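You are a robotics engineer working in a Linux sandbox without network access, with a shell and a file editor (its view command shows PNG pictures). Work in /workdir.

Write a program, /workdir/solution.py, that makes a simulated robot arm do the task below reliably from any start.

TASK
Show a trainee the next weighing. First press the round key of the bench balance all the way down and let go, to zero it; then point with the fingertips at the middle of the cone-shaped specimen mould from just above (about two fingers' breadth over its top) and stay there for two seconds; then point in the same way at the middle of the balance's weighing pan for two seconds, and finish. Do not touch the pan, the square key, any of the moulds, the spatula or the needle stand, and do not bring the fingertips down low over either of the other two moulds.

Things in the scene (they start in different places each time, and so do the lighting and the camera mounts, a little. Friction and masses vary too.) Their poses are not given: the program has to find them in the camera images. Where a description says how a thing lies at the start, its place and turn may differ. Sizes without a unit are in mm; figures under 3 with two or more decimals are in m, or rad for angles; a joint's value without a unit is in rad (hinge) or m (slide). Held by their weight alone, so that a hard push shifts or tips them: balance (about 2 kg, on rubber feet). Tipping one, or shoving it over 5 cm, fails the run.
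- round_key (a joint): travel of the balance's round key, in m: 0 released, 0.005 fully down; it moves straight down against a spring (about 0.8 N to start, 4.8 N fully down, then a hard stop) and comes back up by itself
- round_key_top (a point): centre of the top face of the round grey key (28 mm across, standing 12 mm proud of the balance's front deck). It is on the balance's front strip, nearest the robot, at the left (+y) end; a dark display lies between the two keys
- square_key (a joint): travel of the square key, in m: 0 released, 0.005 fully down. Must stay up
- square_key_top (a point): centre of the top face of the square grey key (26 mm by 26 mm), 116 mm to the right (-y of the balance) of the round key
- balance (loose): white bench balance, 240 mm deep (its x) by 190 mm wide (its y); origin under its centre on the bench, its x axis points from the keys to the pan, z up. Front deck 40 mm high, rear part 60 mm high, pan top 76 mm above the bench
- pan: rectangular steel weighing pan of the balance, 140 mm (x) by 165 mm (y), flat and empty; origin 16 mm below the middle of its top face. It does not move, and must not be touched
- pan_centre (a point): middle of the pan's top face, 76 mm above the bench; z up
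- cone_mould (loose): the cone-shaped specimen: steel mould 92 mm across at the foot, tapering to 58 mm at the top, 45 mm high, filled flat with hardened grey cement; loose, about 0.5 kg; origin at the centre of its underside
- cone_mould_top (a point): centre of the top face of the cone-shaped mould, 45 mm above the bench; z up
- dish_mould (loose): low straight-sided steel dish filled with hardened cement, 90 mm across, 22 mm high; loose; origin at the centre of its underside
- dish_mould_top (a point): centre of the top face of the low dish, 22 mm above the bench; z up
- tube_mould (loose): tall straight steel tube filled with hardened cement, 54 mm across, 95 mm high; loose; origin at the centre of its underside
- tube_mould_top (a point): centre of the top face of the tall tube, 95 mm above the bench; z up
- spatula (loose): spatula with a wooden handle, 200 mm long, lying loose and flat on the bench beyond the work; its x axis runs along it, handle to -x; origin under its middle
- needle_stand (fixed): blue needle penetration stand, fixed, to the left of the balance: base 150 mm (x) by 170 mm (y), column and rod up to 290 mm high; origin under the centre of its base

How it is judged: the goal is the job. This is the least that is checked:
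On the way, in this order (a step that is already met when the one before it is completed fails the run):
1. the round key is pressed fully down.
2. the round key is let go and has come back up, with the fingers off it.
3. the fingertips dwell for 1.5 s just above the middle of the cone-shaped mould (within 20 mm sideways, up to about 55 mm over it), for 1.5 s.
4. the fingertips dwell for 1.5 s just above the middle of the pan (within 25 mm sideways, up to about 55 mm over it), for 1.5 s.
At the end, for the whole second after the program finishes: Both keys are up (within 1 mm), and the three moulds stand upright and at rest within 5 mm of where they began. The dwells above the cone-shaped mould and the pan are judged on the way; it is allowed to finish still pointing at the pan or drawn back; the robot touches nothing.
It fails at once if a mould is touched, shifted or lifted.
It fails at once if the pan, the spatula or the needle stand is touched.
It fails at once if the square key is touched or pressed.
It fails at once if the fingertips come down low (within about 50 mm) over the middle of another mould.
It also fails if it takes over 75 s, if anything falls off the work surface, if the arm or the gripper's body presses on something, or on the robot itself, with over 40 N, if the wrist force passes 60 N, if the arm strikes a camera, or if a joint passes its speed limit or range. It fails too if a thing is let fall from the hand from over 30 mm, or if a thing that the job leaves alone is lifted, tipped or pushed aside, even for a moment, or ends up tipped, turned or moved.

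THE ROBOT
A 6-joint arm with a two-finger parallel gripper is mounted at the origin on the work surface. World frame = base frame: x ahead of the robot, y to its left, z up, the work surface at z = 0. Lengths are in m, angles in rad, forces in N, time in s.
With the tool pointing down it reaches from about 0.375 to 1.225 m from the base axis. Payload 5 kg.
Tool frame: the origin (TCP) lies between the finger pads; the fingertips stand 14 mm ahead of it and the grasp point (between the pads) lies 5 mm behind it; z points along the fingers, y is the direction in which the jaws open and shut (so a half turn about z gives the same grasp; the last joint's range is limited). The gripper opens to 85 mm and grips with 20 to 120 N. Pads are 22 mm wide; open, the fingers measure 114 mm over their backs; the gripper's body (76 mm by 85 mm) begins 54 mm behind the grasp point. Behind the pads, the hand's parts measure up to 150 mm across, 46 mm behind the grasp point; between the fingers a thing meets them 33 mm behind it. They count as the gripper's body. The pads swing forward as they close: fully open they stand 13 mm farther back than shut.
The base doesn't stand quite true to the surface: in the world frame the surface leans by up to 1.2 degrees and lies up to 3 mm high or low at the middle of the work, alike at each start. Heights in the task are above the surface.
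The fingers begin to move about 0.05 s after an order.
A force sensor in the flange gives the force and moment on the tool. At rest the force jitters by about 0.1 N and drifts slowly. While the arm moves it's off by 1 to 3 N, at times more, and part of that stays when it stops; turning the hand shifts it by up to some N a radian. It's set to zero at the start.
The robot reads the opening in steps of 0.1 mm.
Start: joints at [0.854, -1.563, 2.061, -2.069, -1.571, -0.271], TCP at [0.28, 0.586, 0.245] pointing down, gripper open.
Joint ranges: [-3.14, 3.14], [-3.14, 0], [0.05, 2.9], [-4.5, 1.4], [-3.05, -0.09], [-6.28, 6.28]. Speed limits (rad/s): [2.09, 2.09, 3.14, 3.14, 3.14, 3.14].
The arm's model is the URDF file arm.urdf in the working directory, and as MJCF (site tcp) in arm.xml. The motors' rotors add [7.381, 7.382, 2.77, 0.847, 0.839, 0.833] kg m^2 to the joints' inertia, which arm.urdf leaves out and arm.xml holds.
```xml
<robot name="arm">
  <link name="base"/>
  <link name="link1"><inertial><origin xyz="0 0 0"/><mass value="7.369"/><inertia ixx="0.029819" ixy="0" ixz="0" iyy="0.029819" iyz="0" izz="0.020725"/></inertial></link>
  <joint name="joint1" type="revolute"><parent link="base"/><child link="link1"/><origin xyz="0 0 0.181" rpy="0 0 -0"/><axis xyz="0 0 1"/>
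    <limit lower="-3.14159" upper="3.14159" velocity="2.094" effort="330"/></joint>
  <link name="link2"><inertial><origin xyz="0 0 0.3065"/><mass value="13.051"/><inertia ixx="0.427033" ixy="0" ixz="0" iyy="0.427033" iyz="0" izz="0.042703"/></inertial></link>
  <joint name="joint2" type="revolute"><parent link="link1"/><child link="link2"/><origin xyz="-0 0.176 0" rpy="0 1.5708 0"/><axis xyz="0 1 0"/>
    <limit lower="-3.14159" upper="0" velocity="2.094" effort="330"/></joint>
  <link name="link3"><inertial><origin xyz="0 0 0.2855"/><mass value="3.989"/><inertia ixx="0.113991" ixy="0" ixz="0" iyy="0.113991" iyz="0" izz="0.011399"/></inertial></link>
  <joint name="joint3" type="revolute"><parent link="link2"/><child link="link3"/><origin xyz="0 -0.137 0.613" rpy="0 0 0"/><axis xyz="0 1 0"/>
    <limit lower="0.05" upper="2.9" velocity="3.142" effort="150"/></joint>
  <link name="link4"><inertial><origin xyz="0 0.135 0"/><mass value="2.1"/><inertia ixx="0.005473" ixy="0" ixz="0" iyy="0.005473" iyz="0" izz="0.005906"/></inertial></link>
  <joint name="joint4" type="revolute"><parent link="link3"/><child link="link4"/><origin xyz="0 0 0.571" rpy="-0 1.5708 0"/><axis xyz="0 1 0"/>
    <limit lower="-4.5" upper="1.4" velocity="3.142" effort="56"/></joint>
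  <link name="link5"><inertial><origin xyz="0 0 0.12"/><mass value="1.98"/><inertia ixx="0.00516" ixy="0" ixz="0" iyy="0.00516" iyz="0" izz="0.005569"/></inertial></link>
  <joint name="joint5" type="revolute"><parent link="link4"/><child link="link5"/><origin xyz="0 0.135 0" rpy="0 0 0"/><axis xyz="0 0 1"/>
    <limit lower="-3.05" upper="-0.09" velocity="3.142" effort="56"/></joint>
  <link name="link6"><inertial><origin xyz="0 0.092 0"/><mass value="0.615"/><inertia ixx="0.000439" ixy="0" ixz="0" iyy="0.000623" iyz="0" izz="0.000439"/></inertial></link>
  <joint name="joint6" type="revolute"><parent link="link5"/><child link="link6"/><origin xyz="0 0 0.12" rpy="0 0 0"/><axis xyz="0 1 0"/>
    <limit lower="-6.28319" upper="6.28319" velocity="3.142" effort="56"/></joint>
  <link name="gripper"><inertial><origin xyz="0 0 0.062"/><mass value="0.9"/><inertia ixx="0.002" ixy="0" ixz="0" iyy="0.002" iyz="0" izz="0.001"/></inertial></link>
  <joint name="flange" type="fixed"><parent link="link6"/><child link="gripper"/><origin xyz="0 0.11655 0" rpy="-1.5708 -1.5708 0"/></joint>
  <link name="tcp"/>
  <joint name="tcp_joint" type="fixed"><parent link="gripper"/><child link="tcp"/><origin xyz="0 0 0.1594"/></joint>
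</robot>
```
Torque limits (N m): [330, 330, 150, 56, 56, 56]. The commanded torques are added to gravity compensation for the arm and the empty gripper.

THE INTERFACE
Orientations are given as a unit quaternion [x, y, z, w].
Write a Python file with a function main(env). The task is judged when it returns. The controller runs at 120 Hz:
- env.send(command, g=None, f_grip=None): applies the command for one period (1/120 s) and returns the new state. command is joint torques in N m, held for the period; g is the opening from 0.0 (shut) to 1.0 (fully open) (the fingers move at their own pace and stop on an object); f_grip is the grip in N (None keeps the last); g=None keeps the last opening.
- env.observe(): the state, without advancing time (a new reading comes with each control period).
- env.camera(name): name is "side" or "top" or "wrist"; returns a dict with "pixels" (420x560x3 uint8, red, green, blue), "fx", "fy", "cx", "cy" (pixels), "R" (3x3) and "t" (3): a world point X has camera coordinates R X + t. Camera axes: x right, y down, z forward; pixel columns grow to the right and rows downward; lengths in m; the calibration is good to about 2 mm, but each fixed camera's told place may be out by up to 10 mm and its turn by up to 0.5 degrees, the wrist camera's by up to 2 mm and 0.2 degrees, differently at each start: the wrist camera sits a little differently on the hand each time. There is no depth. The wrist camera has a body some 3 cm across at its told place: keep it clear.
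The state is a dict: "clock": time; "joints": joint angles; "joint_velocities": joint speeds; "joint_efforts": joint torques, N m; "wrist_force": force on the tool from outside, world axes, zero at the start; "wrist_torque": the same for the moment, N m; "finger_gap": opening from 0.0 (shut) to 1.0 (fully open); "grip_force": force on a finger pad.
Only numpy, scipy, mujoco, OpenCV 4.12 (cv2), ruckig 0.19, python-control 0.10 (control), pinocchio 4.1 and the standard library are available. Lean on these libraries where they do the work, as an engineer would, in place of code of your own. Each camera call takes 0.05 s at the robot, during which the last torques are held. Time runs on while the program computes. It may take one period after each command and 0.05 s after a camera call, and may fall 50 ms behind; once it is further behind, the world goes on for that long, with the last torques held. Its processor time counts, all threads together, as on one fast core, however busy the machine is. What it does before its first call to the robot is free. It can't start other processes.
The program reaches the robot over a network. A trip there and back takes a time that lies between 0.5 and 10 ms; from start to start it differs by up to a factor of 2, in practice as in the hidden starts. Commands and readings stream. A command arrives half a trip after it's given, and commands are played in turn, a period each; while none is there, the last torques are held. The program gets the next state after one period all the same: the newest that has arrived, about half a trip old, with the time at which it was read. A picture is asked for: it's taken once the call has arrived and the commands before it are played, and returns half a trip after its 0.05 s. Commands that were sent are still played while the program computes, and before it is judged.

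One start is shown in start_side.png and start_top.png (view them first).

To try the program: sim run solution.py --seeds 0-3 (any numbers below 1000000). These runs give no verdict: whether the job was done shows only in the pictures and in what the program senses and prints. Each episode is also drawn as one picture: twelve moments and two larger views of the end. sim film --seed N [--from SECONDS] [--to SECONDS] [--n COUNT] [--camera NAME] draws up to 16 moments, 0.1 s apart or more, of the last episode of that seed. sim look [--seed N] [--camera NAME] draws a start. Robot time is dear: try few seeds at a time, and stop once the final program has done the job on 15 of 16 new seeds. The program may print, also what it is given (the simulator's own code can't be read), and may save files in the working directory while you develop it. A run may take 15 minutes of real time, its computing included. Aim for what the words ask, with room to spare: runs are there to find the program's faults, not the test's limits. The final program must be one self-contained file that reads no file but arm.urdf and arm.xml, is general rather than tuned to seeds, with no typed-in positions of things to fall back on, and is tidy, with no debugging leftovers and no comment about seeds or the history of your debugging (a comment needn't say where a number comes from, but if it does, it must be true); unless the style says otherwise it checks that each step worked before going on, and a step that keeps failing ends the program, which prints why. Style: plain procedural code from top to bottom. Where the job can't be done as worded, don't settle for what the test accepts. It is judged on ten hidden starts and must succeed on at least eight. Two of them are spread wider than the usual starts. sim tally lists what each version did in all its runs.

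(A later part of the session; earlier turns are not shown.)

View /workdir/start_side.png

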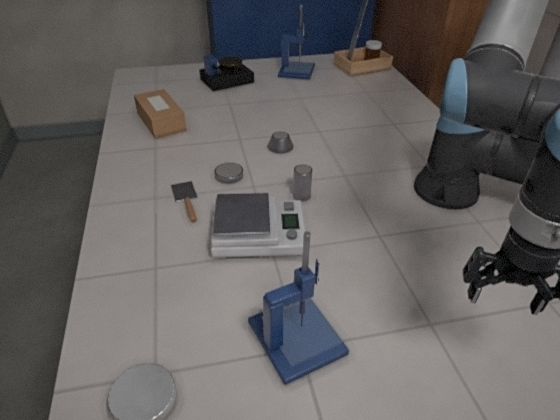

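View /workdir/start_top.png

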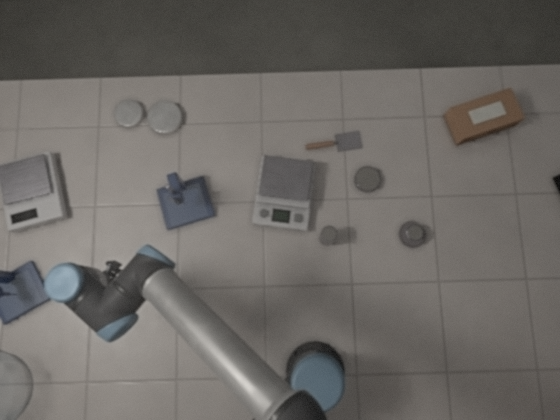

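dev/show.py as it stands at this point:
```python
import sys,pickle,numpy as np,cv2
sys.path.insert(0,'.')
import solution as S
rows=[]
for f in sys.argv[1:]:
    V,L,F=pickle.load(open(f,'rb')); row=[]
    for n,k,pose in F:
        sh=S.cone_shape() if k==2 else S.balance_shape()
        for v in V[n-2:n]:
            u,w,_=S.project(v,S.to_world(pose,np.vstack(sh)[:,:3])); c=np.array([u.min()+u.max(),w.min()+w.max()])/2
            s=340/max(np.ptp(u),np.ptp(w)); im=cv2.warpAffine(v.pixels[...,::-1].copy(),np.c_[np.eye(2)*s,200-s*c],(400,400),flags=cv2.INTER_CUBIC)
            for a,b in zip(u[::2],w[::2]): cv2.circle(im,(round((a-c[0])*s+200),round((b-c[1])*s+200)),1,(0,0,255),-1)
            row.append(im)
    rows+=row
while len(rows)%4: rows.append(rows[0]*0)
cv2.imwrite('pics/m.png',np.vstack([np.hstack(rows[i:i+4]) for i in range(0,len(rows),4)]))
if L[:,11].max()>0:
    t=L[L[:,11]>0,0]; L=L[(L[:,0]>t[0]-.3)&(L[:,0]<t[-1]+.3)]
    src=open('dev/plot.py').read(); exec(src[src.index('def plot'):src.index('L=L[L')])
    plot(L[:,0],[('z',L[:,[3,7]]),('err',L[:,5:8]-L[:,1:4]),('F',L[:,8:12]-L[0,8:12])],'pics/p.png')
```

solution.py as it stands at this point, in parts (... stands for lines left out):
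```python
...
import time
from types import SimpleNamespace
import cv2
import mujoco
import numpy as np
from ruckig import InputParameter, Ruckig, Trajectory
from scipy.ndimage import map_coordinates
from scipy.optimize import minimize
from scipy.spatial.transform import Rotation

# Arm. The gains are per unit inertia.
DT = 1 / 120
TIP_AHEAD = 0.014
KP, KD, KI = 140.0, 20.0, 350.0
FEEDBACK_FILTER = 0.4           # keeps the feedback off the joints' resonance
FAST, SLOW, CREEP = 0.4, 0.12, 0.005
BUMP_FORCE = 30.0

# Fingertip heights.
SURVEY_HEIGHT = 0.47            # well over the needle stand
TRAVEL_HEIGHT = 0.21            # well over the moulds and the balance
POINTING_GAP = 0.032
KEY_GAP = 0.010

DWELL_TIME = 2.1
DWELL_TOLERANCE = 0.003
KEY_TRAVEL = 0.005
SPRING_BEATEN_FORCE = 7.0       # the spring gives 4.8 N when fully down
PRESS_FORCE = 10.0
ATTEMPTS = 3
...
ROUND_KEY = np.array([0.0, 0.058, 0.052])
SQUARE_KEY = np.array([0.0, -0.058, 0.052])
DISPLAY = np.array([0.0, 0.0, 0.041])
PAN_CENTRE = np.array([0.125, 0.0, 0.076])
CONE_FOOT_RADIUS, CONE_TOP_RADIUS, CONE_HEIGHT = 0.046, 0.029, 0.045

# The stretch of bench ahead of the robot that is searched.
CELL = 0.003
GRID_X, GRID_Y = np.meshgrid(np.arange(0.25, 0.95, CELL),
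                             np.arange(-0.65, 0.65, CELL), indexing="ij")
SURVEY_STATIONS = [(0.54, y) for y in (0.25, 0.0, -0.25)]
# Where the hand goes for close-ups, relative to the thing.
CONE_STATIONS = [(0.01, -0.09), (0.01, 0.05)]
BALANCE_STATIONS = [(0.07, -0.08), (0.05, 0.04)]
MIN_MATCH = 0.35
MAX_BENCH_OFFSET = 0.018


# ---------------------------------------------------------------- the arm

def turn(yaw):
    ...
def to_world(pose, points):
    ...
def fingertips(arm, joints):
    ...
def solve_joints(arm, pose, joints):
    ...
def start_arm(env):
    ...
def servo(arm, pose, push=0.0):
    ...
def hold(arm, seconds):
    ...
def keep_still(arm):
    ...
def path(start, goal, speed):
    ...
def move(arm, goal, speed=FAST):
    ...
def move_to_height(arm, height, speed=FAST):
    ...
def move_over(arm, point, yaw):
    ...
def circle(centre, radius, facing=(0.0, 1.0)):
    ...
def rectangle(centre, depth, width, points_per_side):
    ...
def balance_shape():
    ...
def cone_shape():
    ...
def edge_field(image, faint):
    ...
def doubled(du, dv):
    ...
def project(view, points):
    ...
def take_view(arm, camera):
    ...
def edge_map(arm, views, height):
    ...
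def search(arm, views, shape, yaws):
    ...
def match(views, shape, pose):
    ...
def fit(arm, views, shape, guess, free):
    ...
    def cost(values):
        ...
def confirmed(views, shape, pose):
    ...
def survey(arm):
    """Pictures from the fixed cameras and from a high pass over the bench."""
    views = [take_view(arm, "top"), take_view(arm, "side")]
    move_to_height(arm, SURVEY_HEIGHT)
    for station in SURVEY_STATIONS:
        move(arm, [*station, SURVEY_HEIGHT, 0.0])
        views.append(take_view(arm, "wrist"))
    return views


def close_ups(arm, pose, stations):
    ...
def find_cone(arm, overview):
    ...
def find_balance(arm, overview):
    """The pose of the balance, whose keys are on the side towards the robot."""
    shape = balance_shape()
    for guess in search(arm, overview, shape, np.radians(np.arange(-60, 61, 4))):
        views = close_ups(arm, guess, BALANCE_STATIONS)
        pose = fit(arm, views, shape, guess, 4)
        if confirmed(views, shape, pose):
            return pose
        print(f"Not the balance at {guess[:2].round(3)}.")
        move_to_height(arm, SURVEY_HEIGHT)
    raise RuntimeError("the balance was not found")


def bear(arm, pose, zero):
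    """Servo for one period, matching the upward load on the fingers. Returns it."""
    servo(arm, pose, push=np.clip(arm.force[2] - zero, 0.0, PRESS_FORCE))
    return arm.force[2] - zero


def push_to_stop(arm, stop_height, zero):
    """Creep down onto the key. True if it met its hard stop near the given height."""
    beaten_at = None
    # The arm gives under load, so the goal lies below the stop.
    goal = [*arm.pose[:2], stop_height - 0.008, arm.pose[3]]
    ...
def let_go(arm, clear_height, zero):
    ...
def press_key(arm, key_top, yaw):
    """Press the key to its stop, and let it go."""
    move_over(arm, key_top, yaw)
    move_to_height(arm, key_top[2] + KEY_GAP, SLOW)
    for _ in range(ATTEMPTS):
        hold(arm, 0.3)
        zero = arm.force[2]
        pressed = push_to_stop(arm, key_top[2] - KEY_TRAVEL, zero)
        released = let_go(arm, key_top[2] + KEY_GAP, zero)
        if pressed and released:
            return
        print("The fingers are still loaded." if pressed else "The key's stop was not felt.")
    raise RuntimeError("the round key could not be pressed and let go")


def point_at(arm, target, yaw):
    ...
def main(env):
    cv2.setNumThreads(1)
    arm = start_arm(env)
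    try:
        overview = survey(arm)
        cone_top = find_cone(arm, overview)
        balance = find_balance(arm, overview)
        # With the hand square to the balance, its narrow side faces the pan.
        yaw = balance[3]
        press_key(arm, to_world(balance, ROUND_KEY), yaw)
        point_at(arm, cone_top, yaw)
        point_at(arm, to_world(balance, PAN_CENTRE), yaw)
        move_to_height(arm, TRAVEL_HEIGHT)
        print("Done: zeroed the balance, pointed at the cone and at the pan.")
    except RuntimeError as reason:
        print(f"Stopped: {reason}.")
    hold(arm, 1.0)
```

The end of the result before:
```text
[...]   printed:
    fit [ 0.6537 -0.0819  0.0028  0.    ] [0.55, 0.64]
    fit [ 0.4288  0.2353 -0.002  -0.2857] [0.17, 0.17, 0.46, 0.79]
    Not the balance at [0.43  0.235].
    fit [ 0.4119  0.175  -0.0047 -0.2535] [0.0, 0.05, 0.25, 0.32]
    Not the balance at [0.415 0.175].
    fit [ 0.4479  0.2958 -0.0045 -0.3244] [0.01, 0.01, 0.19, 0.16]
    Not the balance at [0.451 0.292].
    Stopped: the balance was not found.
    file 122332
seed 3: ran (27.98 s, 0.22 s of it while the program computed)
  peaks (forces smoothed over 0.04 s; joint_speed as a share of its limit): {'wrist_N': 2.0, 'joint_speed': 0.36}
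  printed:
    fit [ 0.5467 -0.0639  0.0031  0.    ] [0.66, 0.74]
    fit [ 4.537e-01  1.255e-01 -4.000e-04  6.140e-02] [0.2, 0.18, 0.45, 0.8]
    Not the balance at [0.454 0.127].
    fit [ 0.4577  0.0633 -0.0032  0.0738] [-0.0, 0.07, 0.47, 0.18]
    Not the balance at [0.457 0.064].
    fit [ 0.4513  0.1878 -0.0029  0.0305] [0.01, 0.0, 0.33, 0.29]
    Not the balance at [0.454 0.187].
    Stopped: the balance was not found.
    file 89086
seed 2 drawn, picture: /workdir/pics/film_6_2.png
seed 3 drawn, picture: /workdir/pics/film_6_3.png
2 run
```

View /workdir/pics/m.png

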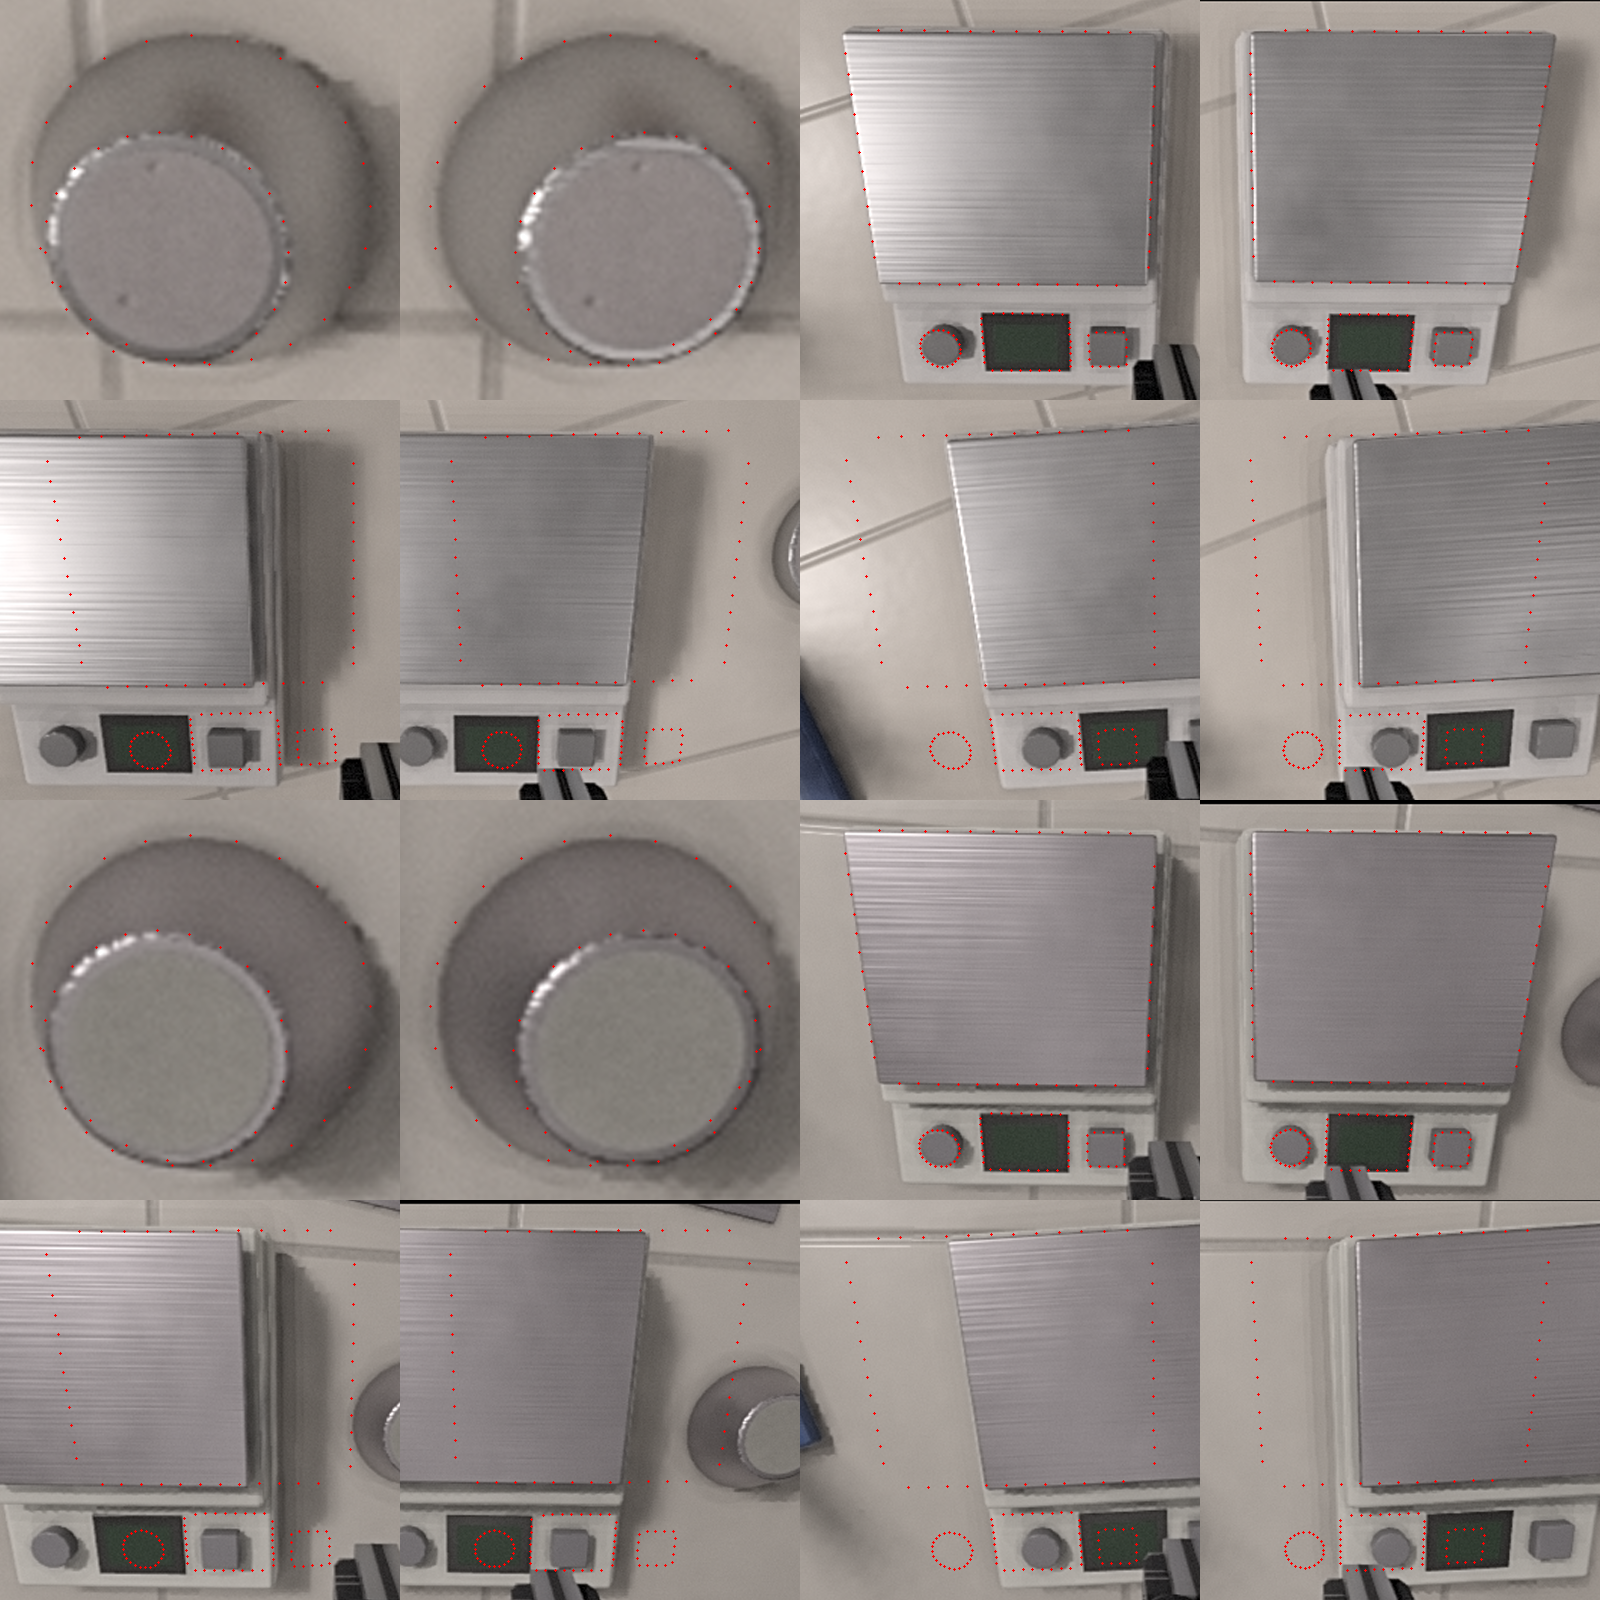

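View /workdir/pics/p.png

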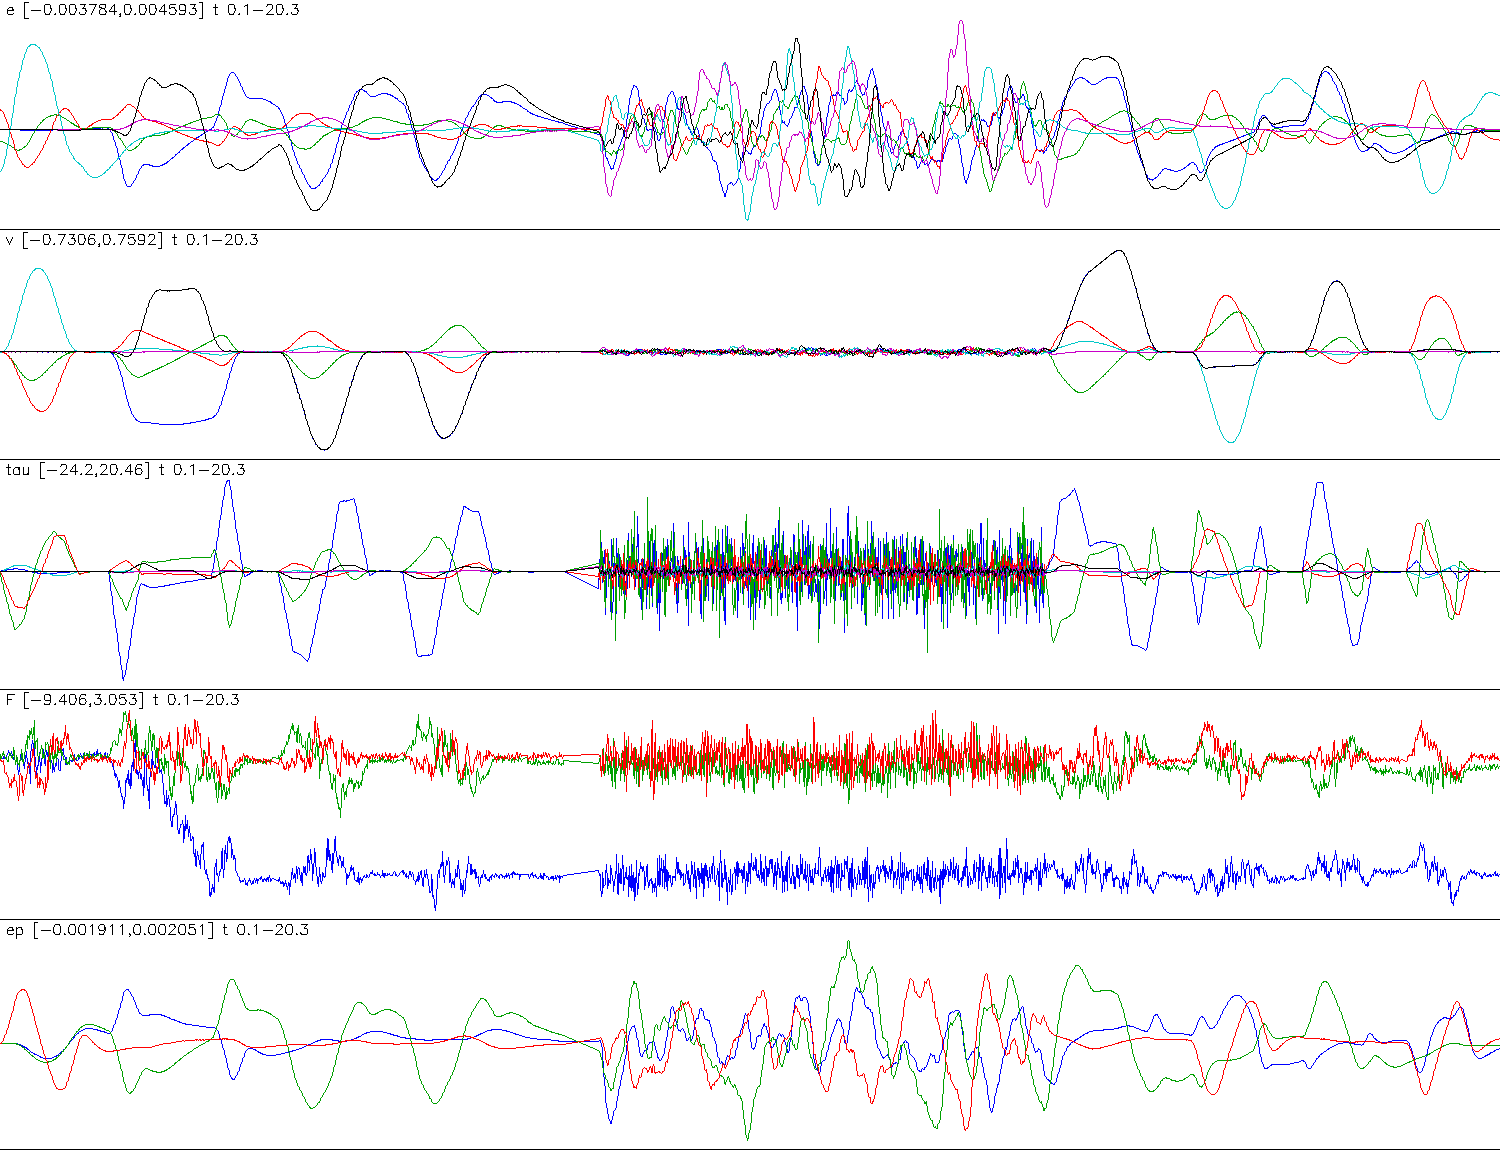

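```bash
cd /workdir; python3 - <<'E'
s=open('solution.py').read()
def rep(a,b):
    global s
    assert s.count(a)==1,a
    s=s.replace(a,b)
rep('''SURVEY_HEIGHT = 0.47            # well over the needle stand
TRAVEL_HEIGHT = 0.21            # well over the moulds and the balance
''','''SURVEY_HEIGHT = 0.47
TRAVEL_HEIGHT = 0.33            # clears the tallest thing, the needle stand
KEY_VIEW_HEIGHT = 0.19
''')
rep("0.4, 0.12, 0.005","0.4, 0.25, 0.005")
rep("[(0.01, -0.09), (0.01, 0.05)]","[(0.0, -0.12), (0.0, 0.08)]")
rep("[(0.07, -0.08), (0.05, 0.04)]","[(0.04, -0.12), (0.04, 0.08)]")
rep("MIN_MATCH = 0.35","MIN_MATCH = 0.3")
rep('''        move_to_height(arm, SURVEY_HEIGHT)
    raise RuntimeError("the balance was not found")
''','''    raise RuntimeError("the balance was not found")


def check_key(arm, balance):
    """The pose of the balance, refined by a look from straight over its round key."""
    move_over(arm, to_world(balance, ROUND_KEY), balance[3])
    views = [take_view(arm, "wrist")]
    move_to_height(arm, KEY_VIEW_HEIGHT)
    views.append(take_view(arm, "wrist"))
    pose = fit(arm, views, balance_shape(), balance, 4)
    if np.linalg.norm(to_world(pose, ROUND_KEY) - to_world(balance, ROUND_KEY)) > 0.010:
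        raise RuntimeError("the round key is not where it was first seen")
    return pose
''')
rep('''    """Press the key to its stop, and let it go."""
    move_over(arm, key_top, yaw)
    move_to_height(arm, key_top[2] + KEY_GAP, SLOW)
''','''    """From over the key, press it to its stop and let it go."""
    move(arm, [*key_top[:2], key_top[2] + KEY_GAP, yaw], SLOW)
''')
rep('''        balance = find_balance(arm, overview)
''','''        balance = find_balance(arm, overview)
        balance = check_key(arm, balance)
''')
open('solution.py','w').write(s)
E
cat >> dev/tail.py <<'E'
_ck=check_key
def check_key(arm,b):
    p=_ck(arm,b); print('refined by mm',((p-b)*1e3).round(1)); FITS[-1]=(len(VIEWS),4,p); return p
E
mkdir -p data/old; mv data/r_* data/old; cat solution.py dev/tail.py > dev/logged.py; sim run dev/logged.py --seeds 2-3; python3 dev/show.py data/r_*.pkl
```

View /workdir/pics/m.png

View /workdir/pics/p.png

```text
seed 2: ran (38.64 s, 0.2 s of it while the program computed)
  peaks (forces smoothed over 0.04 s; joint_speed as a share of its limit): {'wrist_N': 13.03, 'joint_speed': 0.37}
  printed:
    fit [ 0.6542 -0.0814  0.0047  0.    ] [0.48, 0.66]
    fit [ 0.4288  0.2354 -0.002  -0.2859] [0.69, 0.61, 0.93, 0.8]
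    refined by mm [-0.6 -0.8 -2.7 -9.2]
    press True t 20.7167 dz mm 3.6 load 12.5 dxy [ 0.1 -0.   0.3]
    Done: zeroed the balance, pointed at the cone and at the pan.
    file 122332
seed 3: ran (38.51 s, 0.2 s of it while the program computed)
  peaks (forces smoothed over 0.04 s; joint_speed as a share of its limit): {'wrist_N': 12.68, 'joint_speed': 0.38}
  printed:
    fit [ 0.5464 -0.063  -0.      0.    ] [0.65, 0.72]
    fit [ 4.531e-01  1.259e-01 -1.000e-04  6.040e-02] [0.66, 0.55, 0.91, 0.79]
    refined by mm [ 1.4 -0.3  0.7  0.3]
    press True t 20.8167 dz mm -0.7 load 12.6 dxy [ 0.1 -0.   0.2]
    Done: zeroed the balance, pointed at the cone and at the pan.
    file 89086
seed 2 drawn, picture: /workdir/pics/film_8_2.png
seed 3 drawn, picture: /workdir/pics/film_8_3.png
2 run
```

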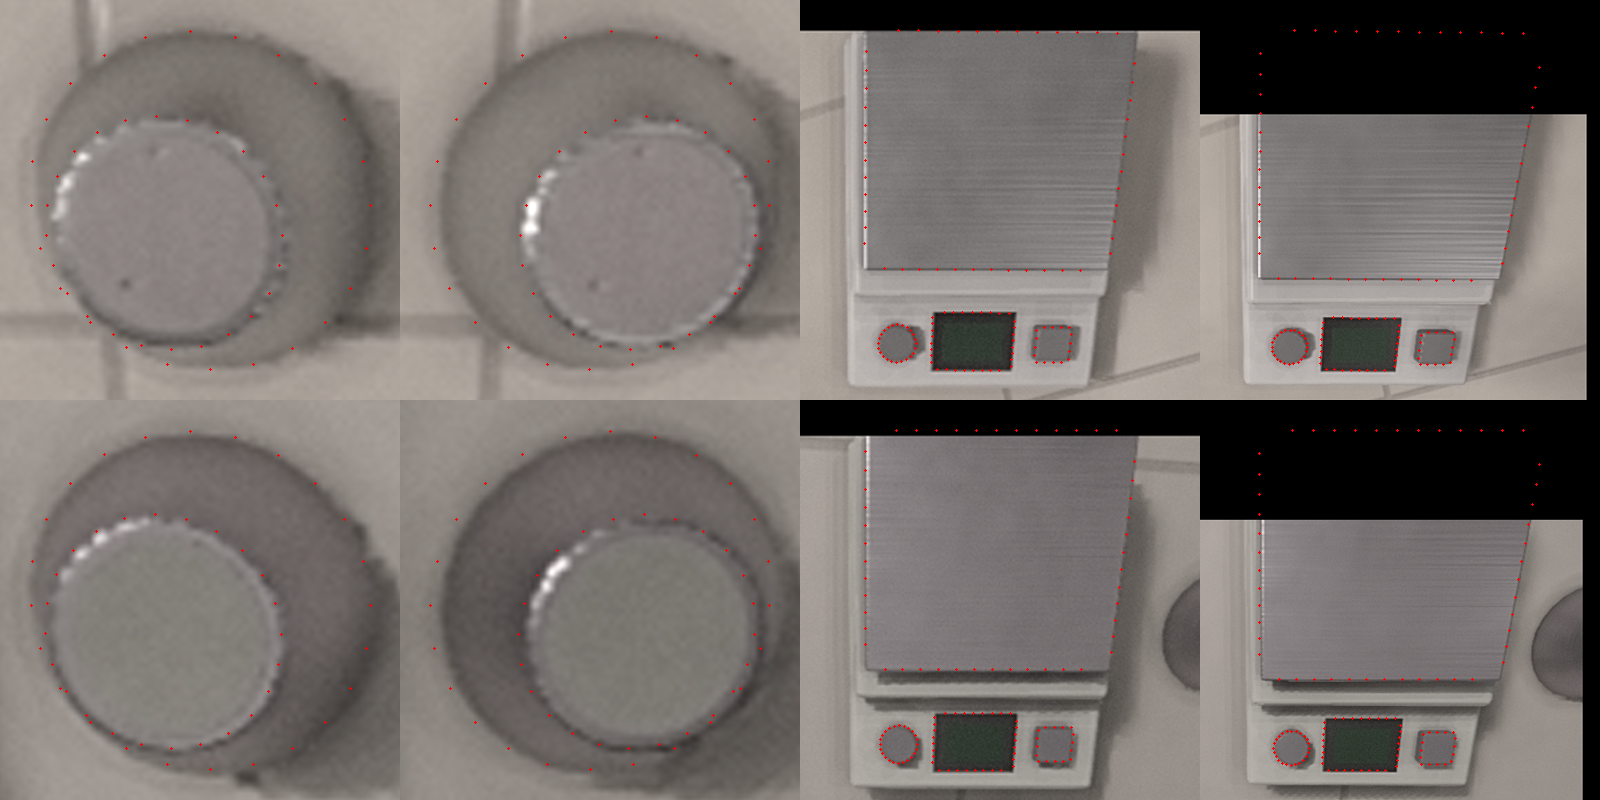

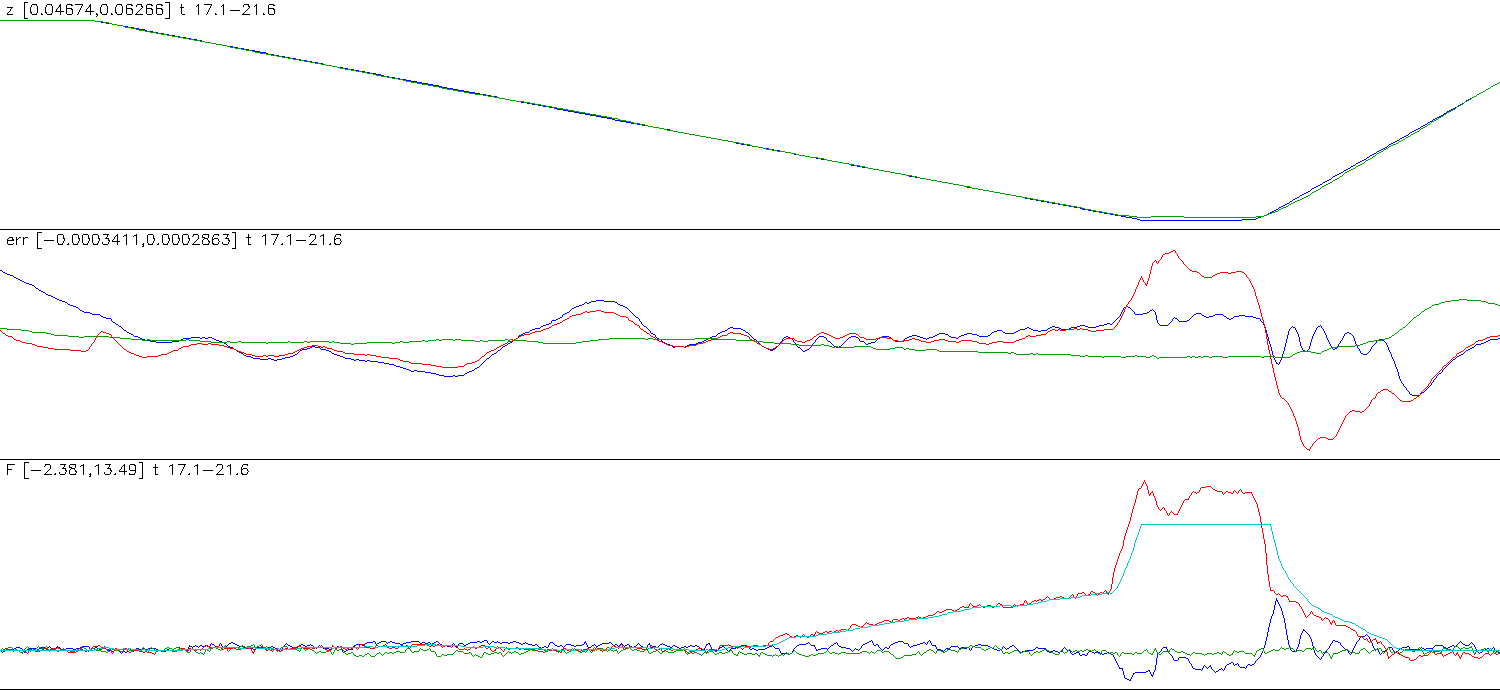

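```bash
cd /workdir; python3 - <<'E'
s=open('solution.py').read()
def rep(a,b):
    global s
    assert s.count(a)==1,a
    s=s.replace(a,b)
rep('''    """The pose of the balance, whose keys are on the side towards the robot."""''','''    """The pose of the balance, keys towards the robot, and the close-ups of it."""''')
rep('''            return pose
        print(f"Not the balance''','''            return pose, views
        print(f"Not the balance''')
rep("def check_key(arm, balance):","def check_key(arm, balance, views):")
rep('''    views = [take_view(arm, "wrist")]
    move_to_height(arm, KEY_VIEW_HEIGHT)
    views.append(take_view(arm, "wrist"))
    pose = fit(arm, views, balance_shape(), balance, 4)
''','''    move_to_height(arm, KEY_VIEW_HEIGHT)
    pose = fit(arm, views + [take_view(arm, "wrist")], balance_shape(), balance, 4)
''')
rep('''        balance = find_balance(arm, overview)
        balance = check_key(arm, balance)
''','''        balance, views = find_balance(arm, overview)
        balance = check_key(arm, balance, views)
''')
open('solution.py','w').write(s)
E
sed -i 's/def check_key(arm,b)/def check_key(arm,b,v)/; s/_ck(arm,b)/_ck(arm,b,v)/' dev/tail.py
mkdir -p data/a; mv data/r_* data/a; cat solution.py dev/tail.py > dev/logged.py; sim run dev/logged.py --seeds 6-8; python3 dev/show.py data/r_*.pkl; cp $(ls -t pics/film_*_7.png | head -1) pics/f.png
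```

View /workdir/pics/m.png

View /workdir/pics/f.png

```text
seed 6: ran (39.19 s, 0.2 s of it while the program computed)
  peaks (forces smoothed over 0.04 s; joint_speed as a share of its limit): {'wrist_N': 12.01, 'joint_speed': 0.4}
  printed:
    fit [ 0.5773 -0.0982  0.0069  0.    ] [0.61, 0.63]
    fit [ 0.419   0.1991 -0.0013 -0.0799] [0.71, 0.65, 0.93, 0.77]
    refined by mm [ 0.6 -0.2  1.3 -4.3]
    press True t 21.0417 dz mm -1.0 load 12.0 dxy [ 0.  -0.1  0.2]
    Done: zeroed the balance, pointed at the cone and at the pan.
    file 67410
seed 7: ran (39.2 s, 0.2 s of it while the program computed)
  peaks (forces smoothed over 0.04 s; joint_speed as a share of its limit): {'wrist_N': 11.91, 'joint_speed': 0.43}
  printed:
    fit [0.5065 0.0115 0.0055 0.    ] [0.59, 0.74]
    fit [ 0.397   0.2467 -0.001  -0.1869] [0.7, 0.51, 0.91, 0.79]
    refined by mm [ 0.5  0.   0.2 -0.7]
    press True t 21.375 dz mm -0.8 load 12.1 dxy [ 0.1 -0.   0.2]
    Done: zeroed the balance, pointed at the cone and at the pan.
    file 56948
seed 8: ran (39.31 s, 0.2 s of it while the program computed)
  peaks (forces smoothed over 0.04 s; joint_speed as a share of its limit): {'wrist_N': 12.39, 'joint_speed': 0.39}
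  printed:
    fit [ 0.6551 -0.0582  0.0029  0.    ] [0.71, 0.64]
    fit [ 0.4203  0.2428 -0.0028  0.2028] [0.69, 0.66, 0.92, 0.78]
    refined by mm [ 0.5  0.1  0.6 -2.6]
    press True t 21.1 dz mm 0.7 load 12.5 dxy [ 0.1 -0.1  0.2]
    Done: zeroed the balance, pointed at the cone and at the pan.
    file 58000
seed 6 drawn, picture: /workdir/pics/film_11_6.png
seed 7 drawn, picture: /workdir/pics/film_11_7.png
seed 8 drawn, picture: /workdir/pics/film_11_8.png
3 run
```

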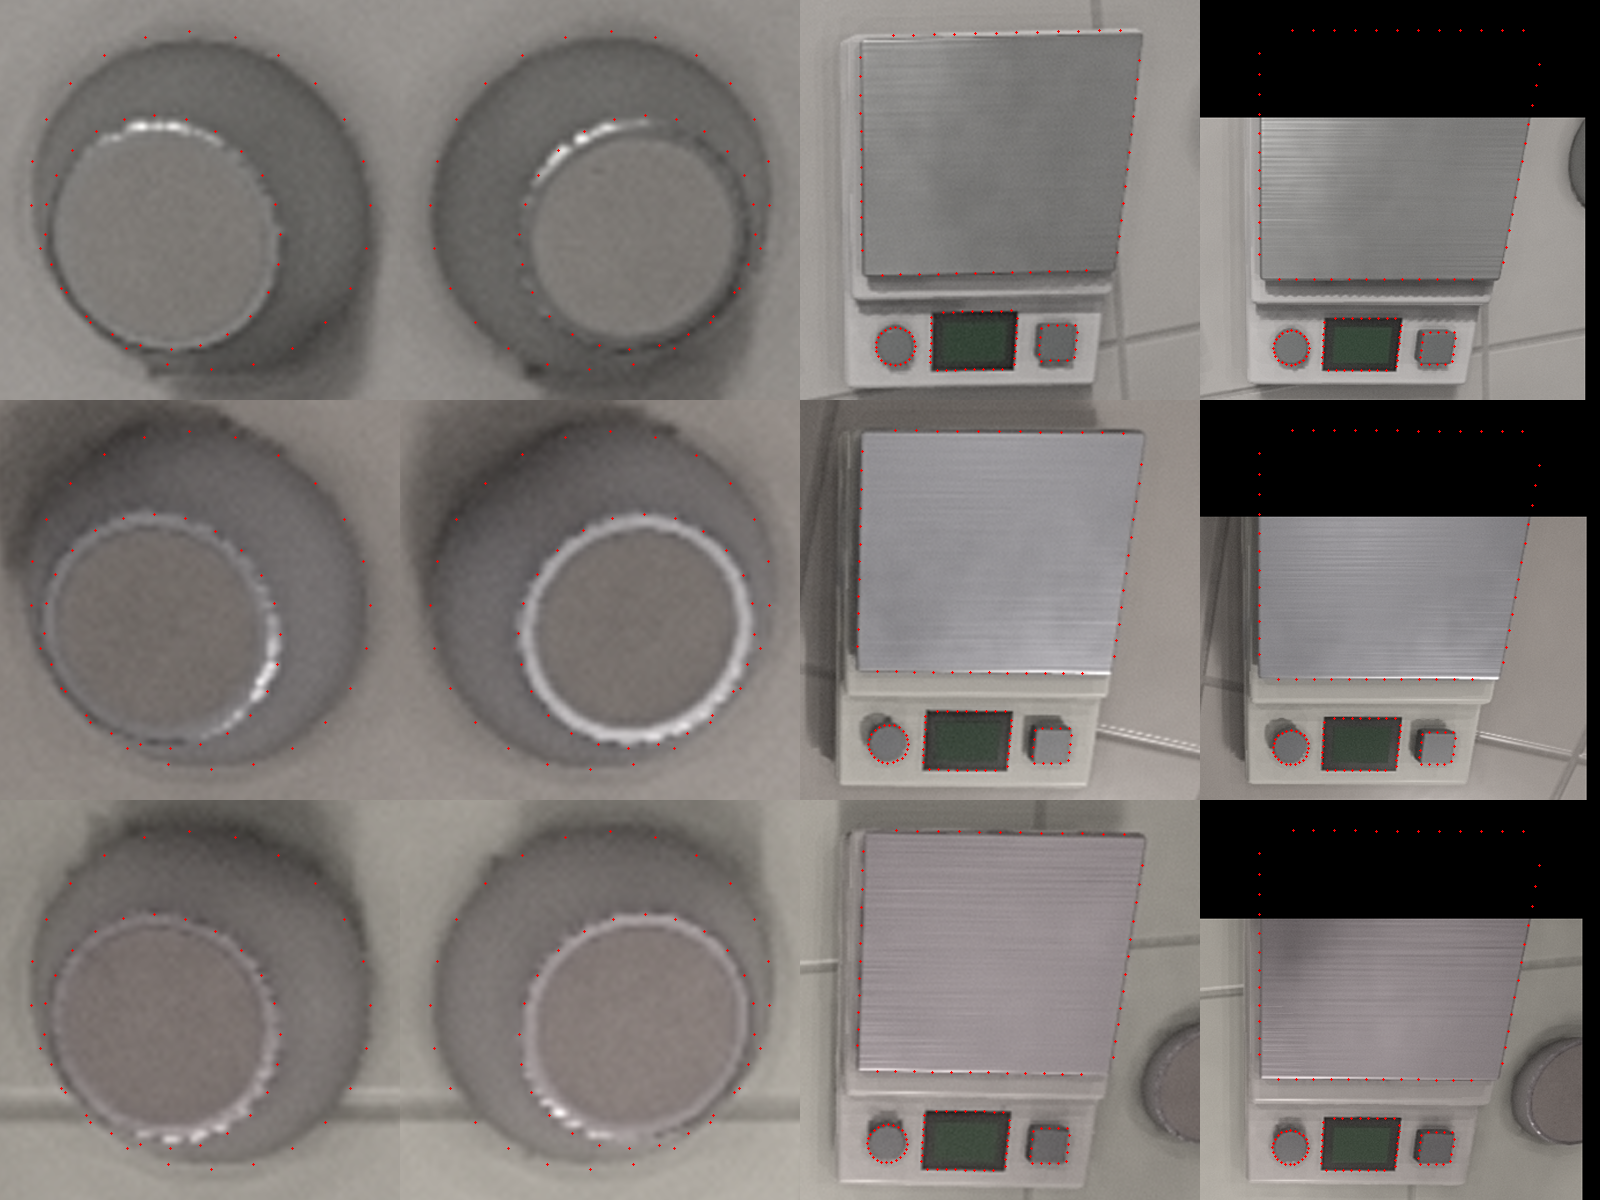

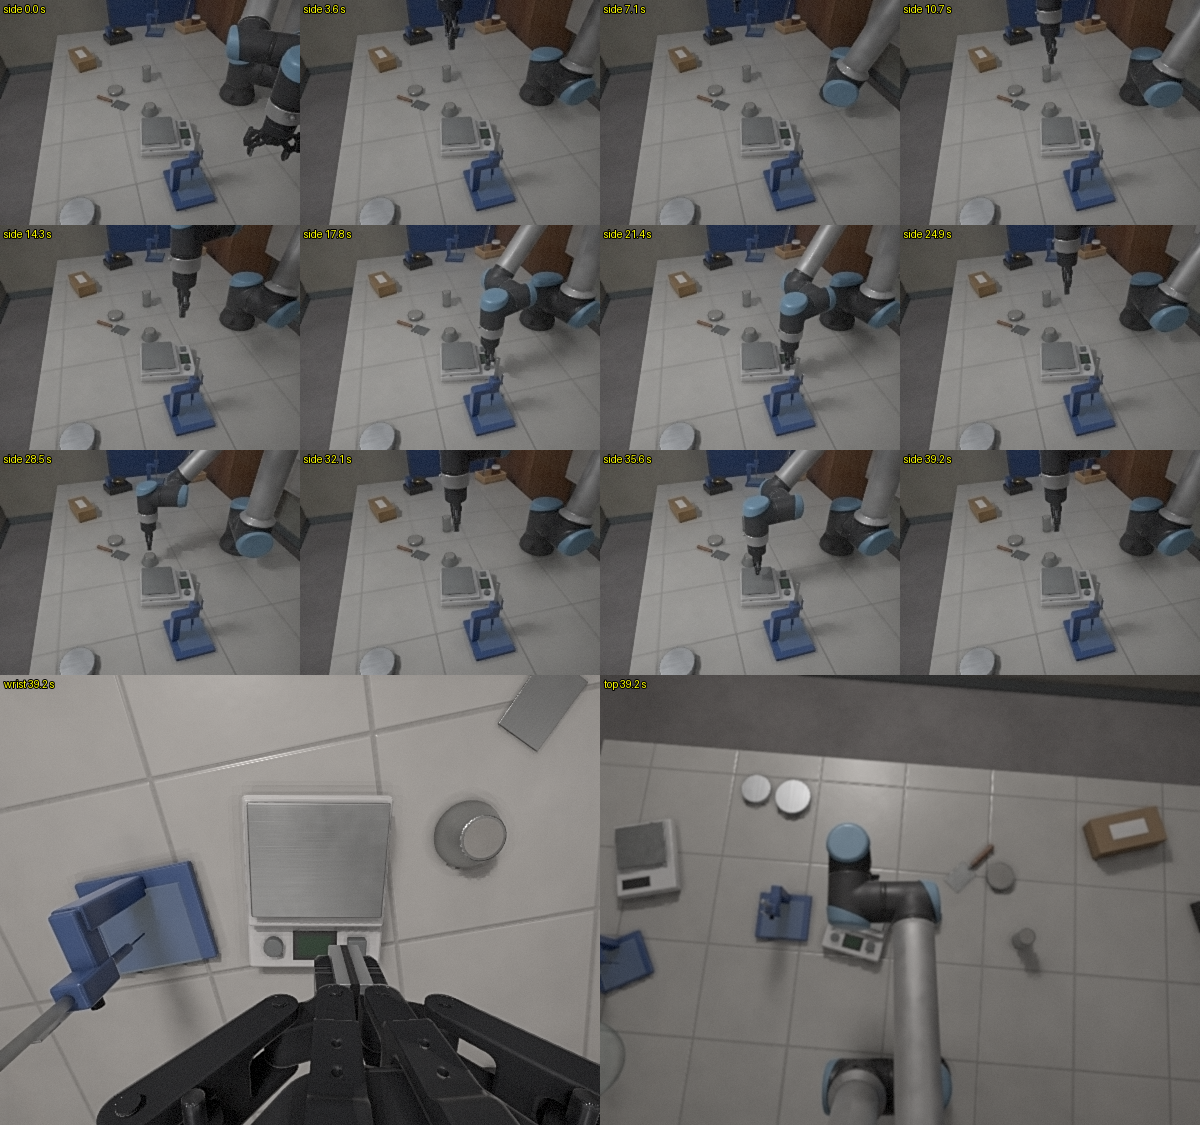

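```bash
cd /workdir; cat > dev/margin.py <<'E'
import sys,pickle,glob,numpy as np,cv2,mujoco
sys.path.insert(0,'.')
import solution as S
from types import SimpleNamespace as N
np.set_printoptions(precision=3,suppress=True,linewidth=170)
S.keep_still=lambda a:None
cone=S.cone_shape()
oth={'dish':[S.circle([0,0,.022],.045),S.circle([0,0,0],.045,(1,0))],'tube':[S.circle([0,0,.095],.027),S.circle([0,0,0],.027,(1,0))]}
for f in glob.glob('data/r_*')+glob.glob('data/a/r_*'):
    V,L,F=pickle.load(open(f,'rb')); c=F[0][2]; print(f,c)
    rank=lambda g,t:[i for i,p in enumerate(g) if np.hypot(*(p-t)[:2])<.03]
    g=S.search(0,V[:2],cone,[0.]); r=rank(g,c)
    print('  fixed only: cone rank',r,[(g[i]-c,S.fit(0,V[5:7],cone,g[i],3)-c) for i in r])
    g=S.search(0,V[:5],cone,[0.])
    for p in g:
        vs=sorted(V[2:9],key=lambda v:np.linalg.norm(v.eye-p[:3])+9*(not S.project(v,p[:3]-[.04,0,0])[2])+9*(not S.project(v,p[:3]+[.04,0,0])[2]))[:2]
        q=S.fit(0,vs,cone,p,3); print('  cand',q,np.array([S.match(vs,[l],q) for l in cone]),S.confirmed(vs,cone,q))
    rng=np.random.default_rng(0)
    for e in (.004,.008,.015):
        print('  basin',e,sum(np.linalg.norm(S.fit(0,V[5:7],cone,np.r_[c[:2]+e*np.array([np.cos(a),np.sin(a)]),0,0],3)-c)<.004 for a in np.arange(8)*np.pi/4),end='')
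    print()
a=N(model=mujoco.MjModel.from_xml_path('arm.xml')); a.data=mujoco.MjData(a.model)
for z in (.047,.33):
  q=np.array([0,-1.563,2.061,-2.069,-1.571,0.])
  for r in (.6,.5,.4,.375,.35,.3):
    for _ in range(4): q=S.solve_joints(a,np.array([r,0,z,0]),q)
    print(z,r,q)
E
python3 dev/margin.py
```

```text
data/r_58000.pkl [ 0.655 -0.058  0.003  0.   ]
  fixed only: cone rank [0] [(array([-0.   , -0.019, -0.003,  0.   ]), array([ 0., -0.,  0.,  0.]))]
  cand [ 0.655 -0.058  0.003  0.   ] [0.706 0.637] True
  cand [ 0.48  -0.058 -0.001  0.   ] [0.153 0.638] False
  cand [ 0.417  0.242 -0.     0.   ] [0.441 0.231] False
  basin 0.004 8  basin 0.008 8  basin 0.015 8
data/r_67410.pkl [ 0.577 -0.098  0.007  0.   ]
  fixed only: cone rank [0] [(array([-0.   , -0.006, -0.007,  0.   ]), array([-0.,  0.,  0.,  0.]))]
  cand [ 0.577 -0.098  0.007  0.   ] [0.606 0.634] True
  cand [ 0.438 -0.    -0.013  0.   ] [0.211 0.633] False
  cand [0.415 0.2   0.001 0.   ] [0.476 0.219] False
  basin 0.004 8  basin 0.008 8  basin 0.015 8
data/r_56948.pkl [0.506 0.011 0.005 0.   ]
  fixed only: cone rank [0] [(array([ 0.005, -0.001, -0.005,  0.   ]), array([ 0., -0.,  0.,  0.]))]
  cand [0.506 0.012 0.005 0.   ] [0.662 0.732] True
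  cand [ 0.664 -0.22   0.011  0.   ] [0.133 0.746] False
  cand [ 0.391  0.248 -0.005  0.   ] [0.482 0.286] False
  basin 0.004 8  basin 0.008 8  basin 0.015 8
data/a/r_122332.pkl [ 0.654 -0.081  0.005  0.   ]
  fixed only: cone rank [0] [(array([ 0.019,  0.007, -0.005,  0.   ]), array([ 0.,  0., -0.,  0.]))]
  cand [ 0.654 -0.081  0.005  0.   ] [0.481 0.661] True
  cand [ 0.493 -0.044 -0.001  0.   ] [0.105 0.716] False
  cand [ 0.425  0.237 -0.002  0.   ] [0.455 0.227] False
  basin 0.004 8  basin 0.008 6  basin 0.015 6
data/a/r_89086.pkl [ 0.546 -0.063 -0.     0.   ]
  fixed only: cone rank [0] [(array([ 0.004, -0.011,  0.   ,  0.   ]), array([-0.,  0.,  0.,  0.]))]
  cand [ 0.547 -0.064  0.004  0.   ] [0.66  0.722] True
  cand [ 0.627 -0.214 -0.005  0.   ] [0.265 0.567] False
  cand [0.454 0.056 0.002 0.   ] [0.508 0.321] True
  basin 0.004 8  basin 0.008 8  basin 0.015 8
0.047 0.6 [-0.294 -1.405  2.309 -2.475 -1.571 -0.294]
0.047 0.5 [-0.355 -1.56   2.488 -2.499 -1.571 -0.355]
0.047 0.4 [-0.45  -1.762  2.658 -2.467 -1.571 -0.45 ]
0.047 0.375 [-0.483 -1.827  2.699 -2.443 -1.571 -0.483]
0.047 0.35 [-0.52  -1.901  2.738 -2.407 -1.571 -0.52 ]
0.047 0.3 [-0.619 -2.094  2.81  -2.288 -1.571 -0.619]
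0.33 0.6 [-0.294 -1.721  2.018 -1.868 -1.571 -0.294]
0.33 0.5 [-0.355 -1.912  2.157 -1.816 -1.571 -0.355]
0.33 0.4 [-0.45  -2.13   2.272 -1.713 -1.571 -0.45 ]
0.33 0.375 [-0.483 -2.19   2.296 -1.677 -1.571 -0.483]
0.33 0.35 [-0.52  -2.252  2.317 -1.636 -1.571 -0.52 ]
0.33 0.3 [-0.619 -2.386  2.353 -1.538 -1.571 -0.619]
```

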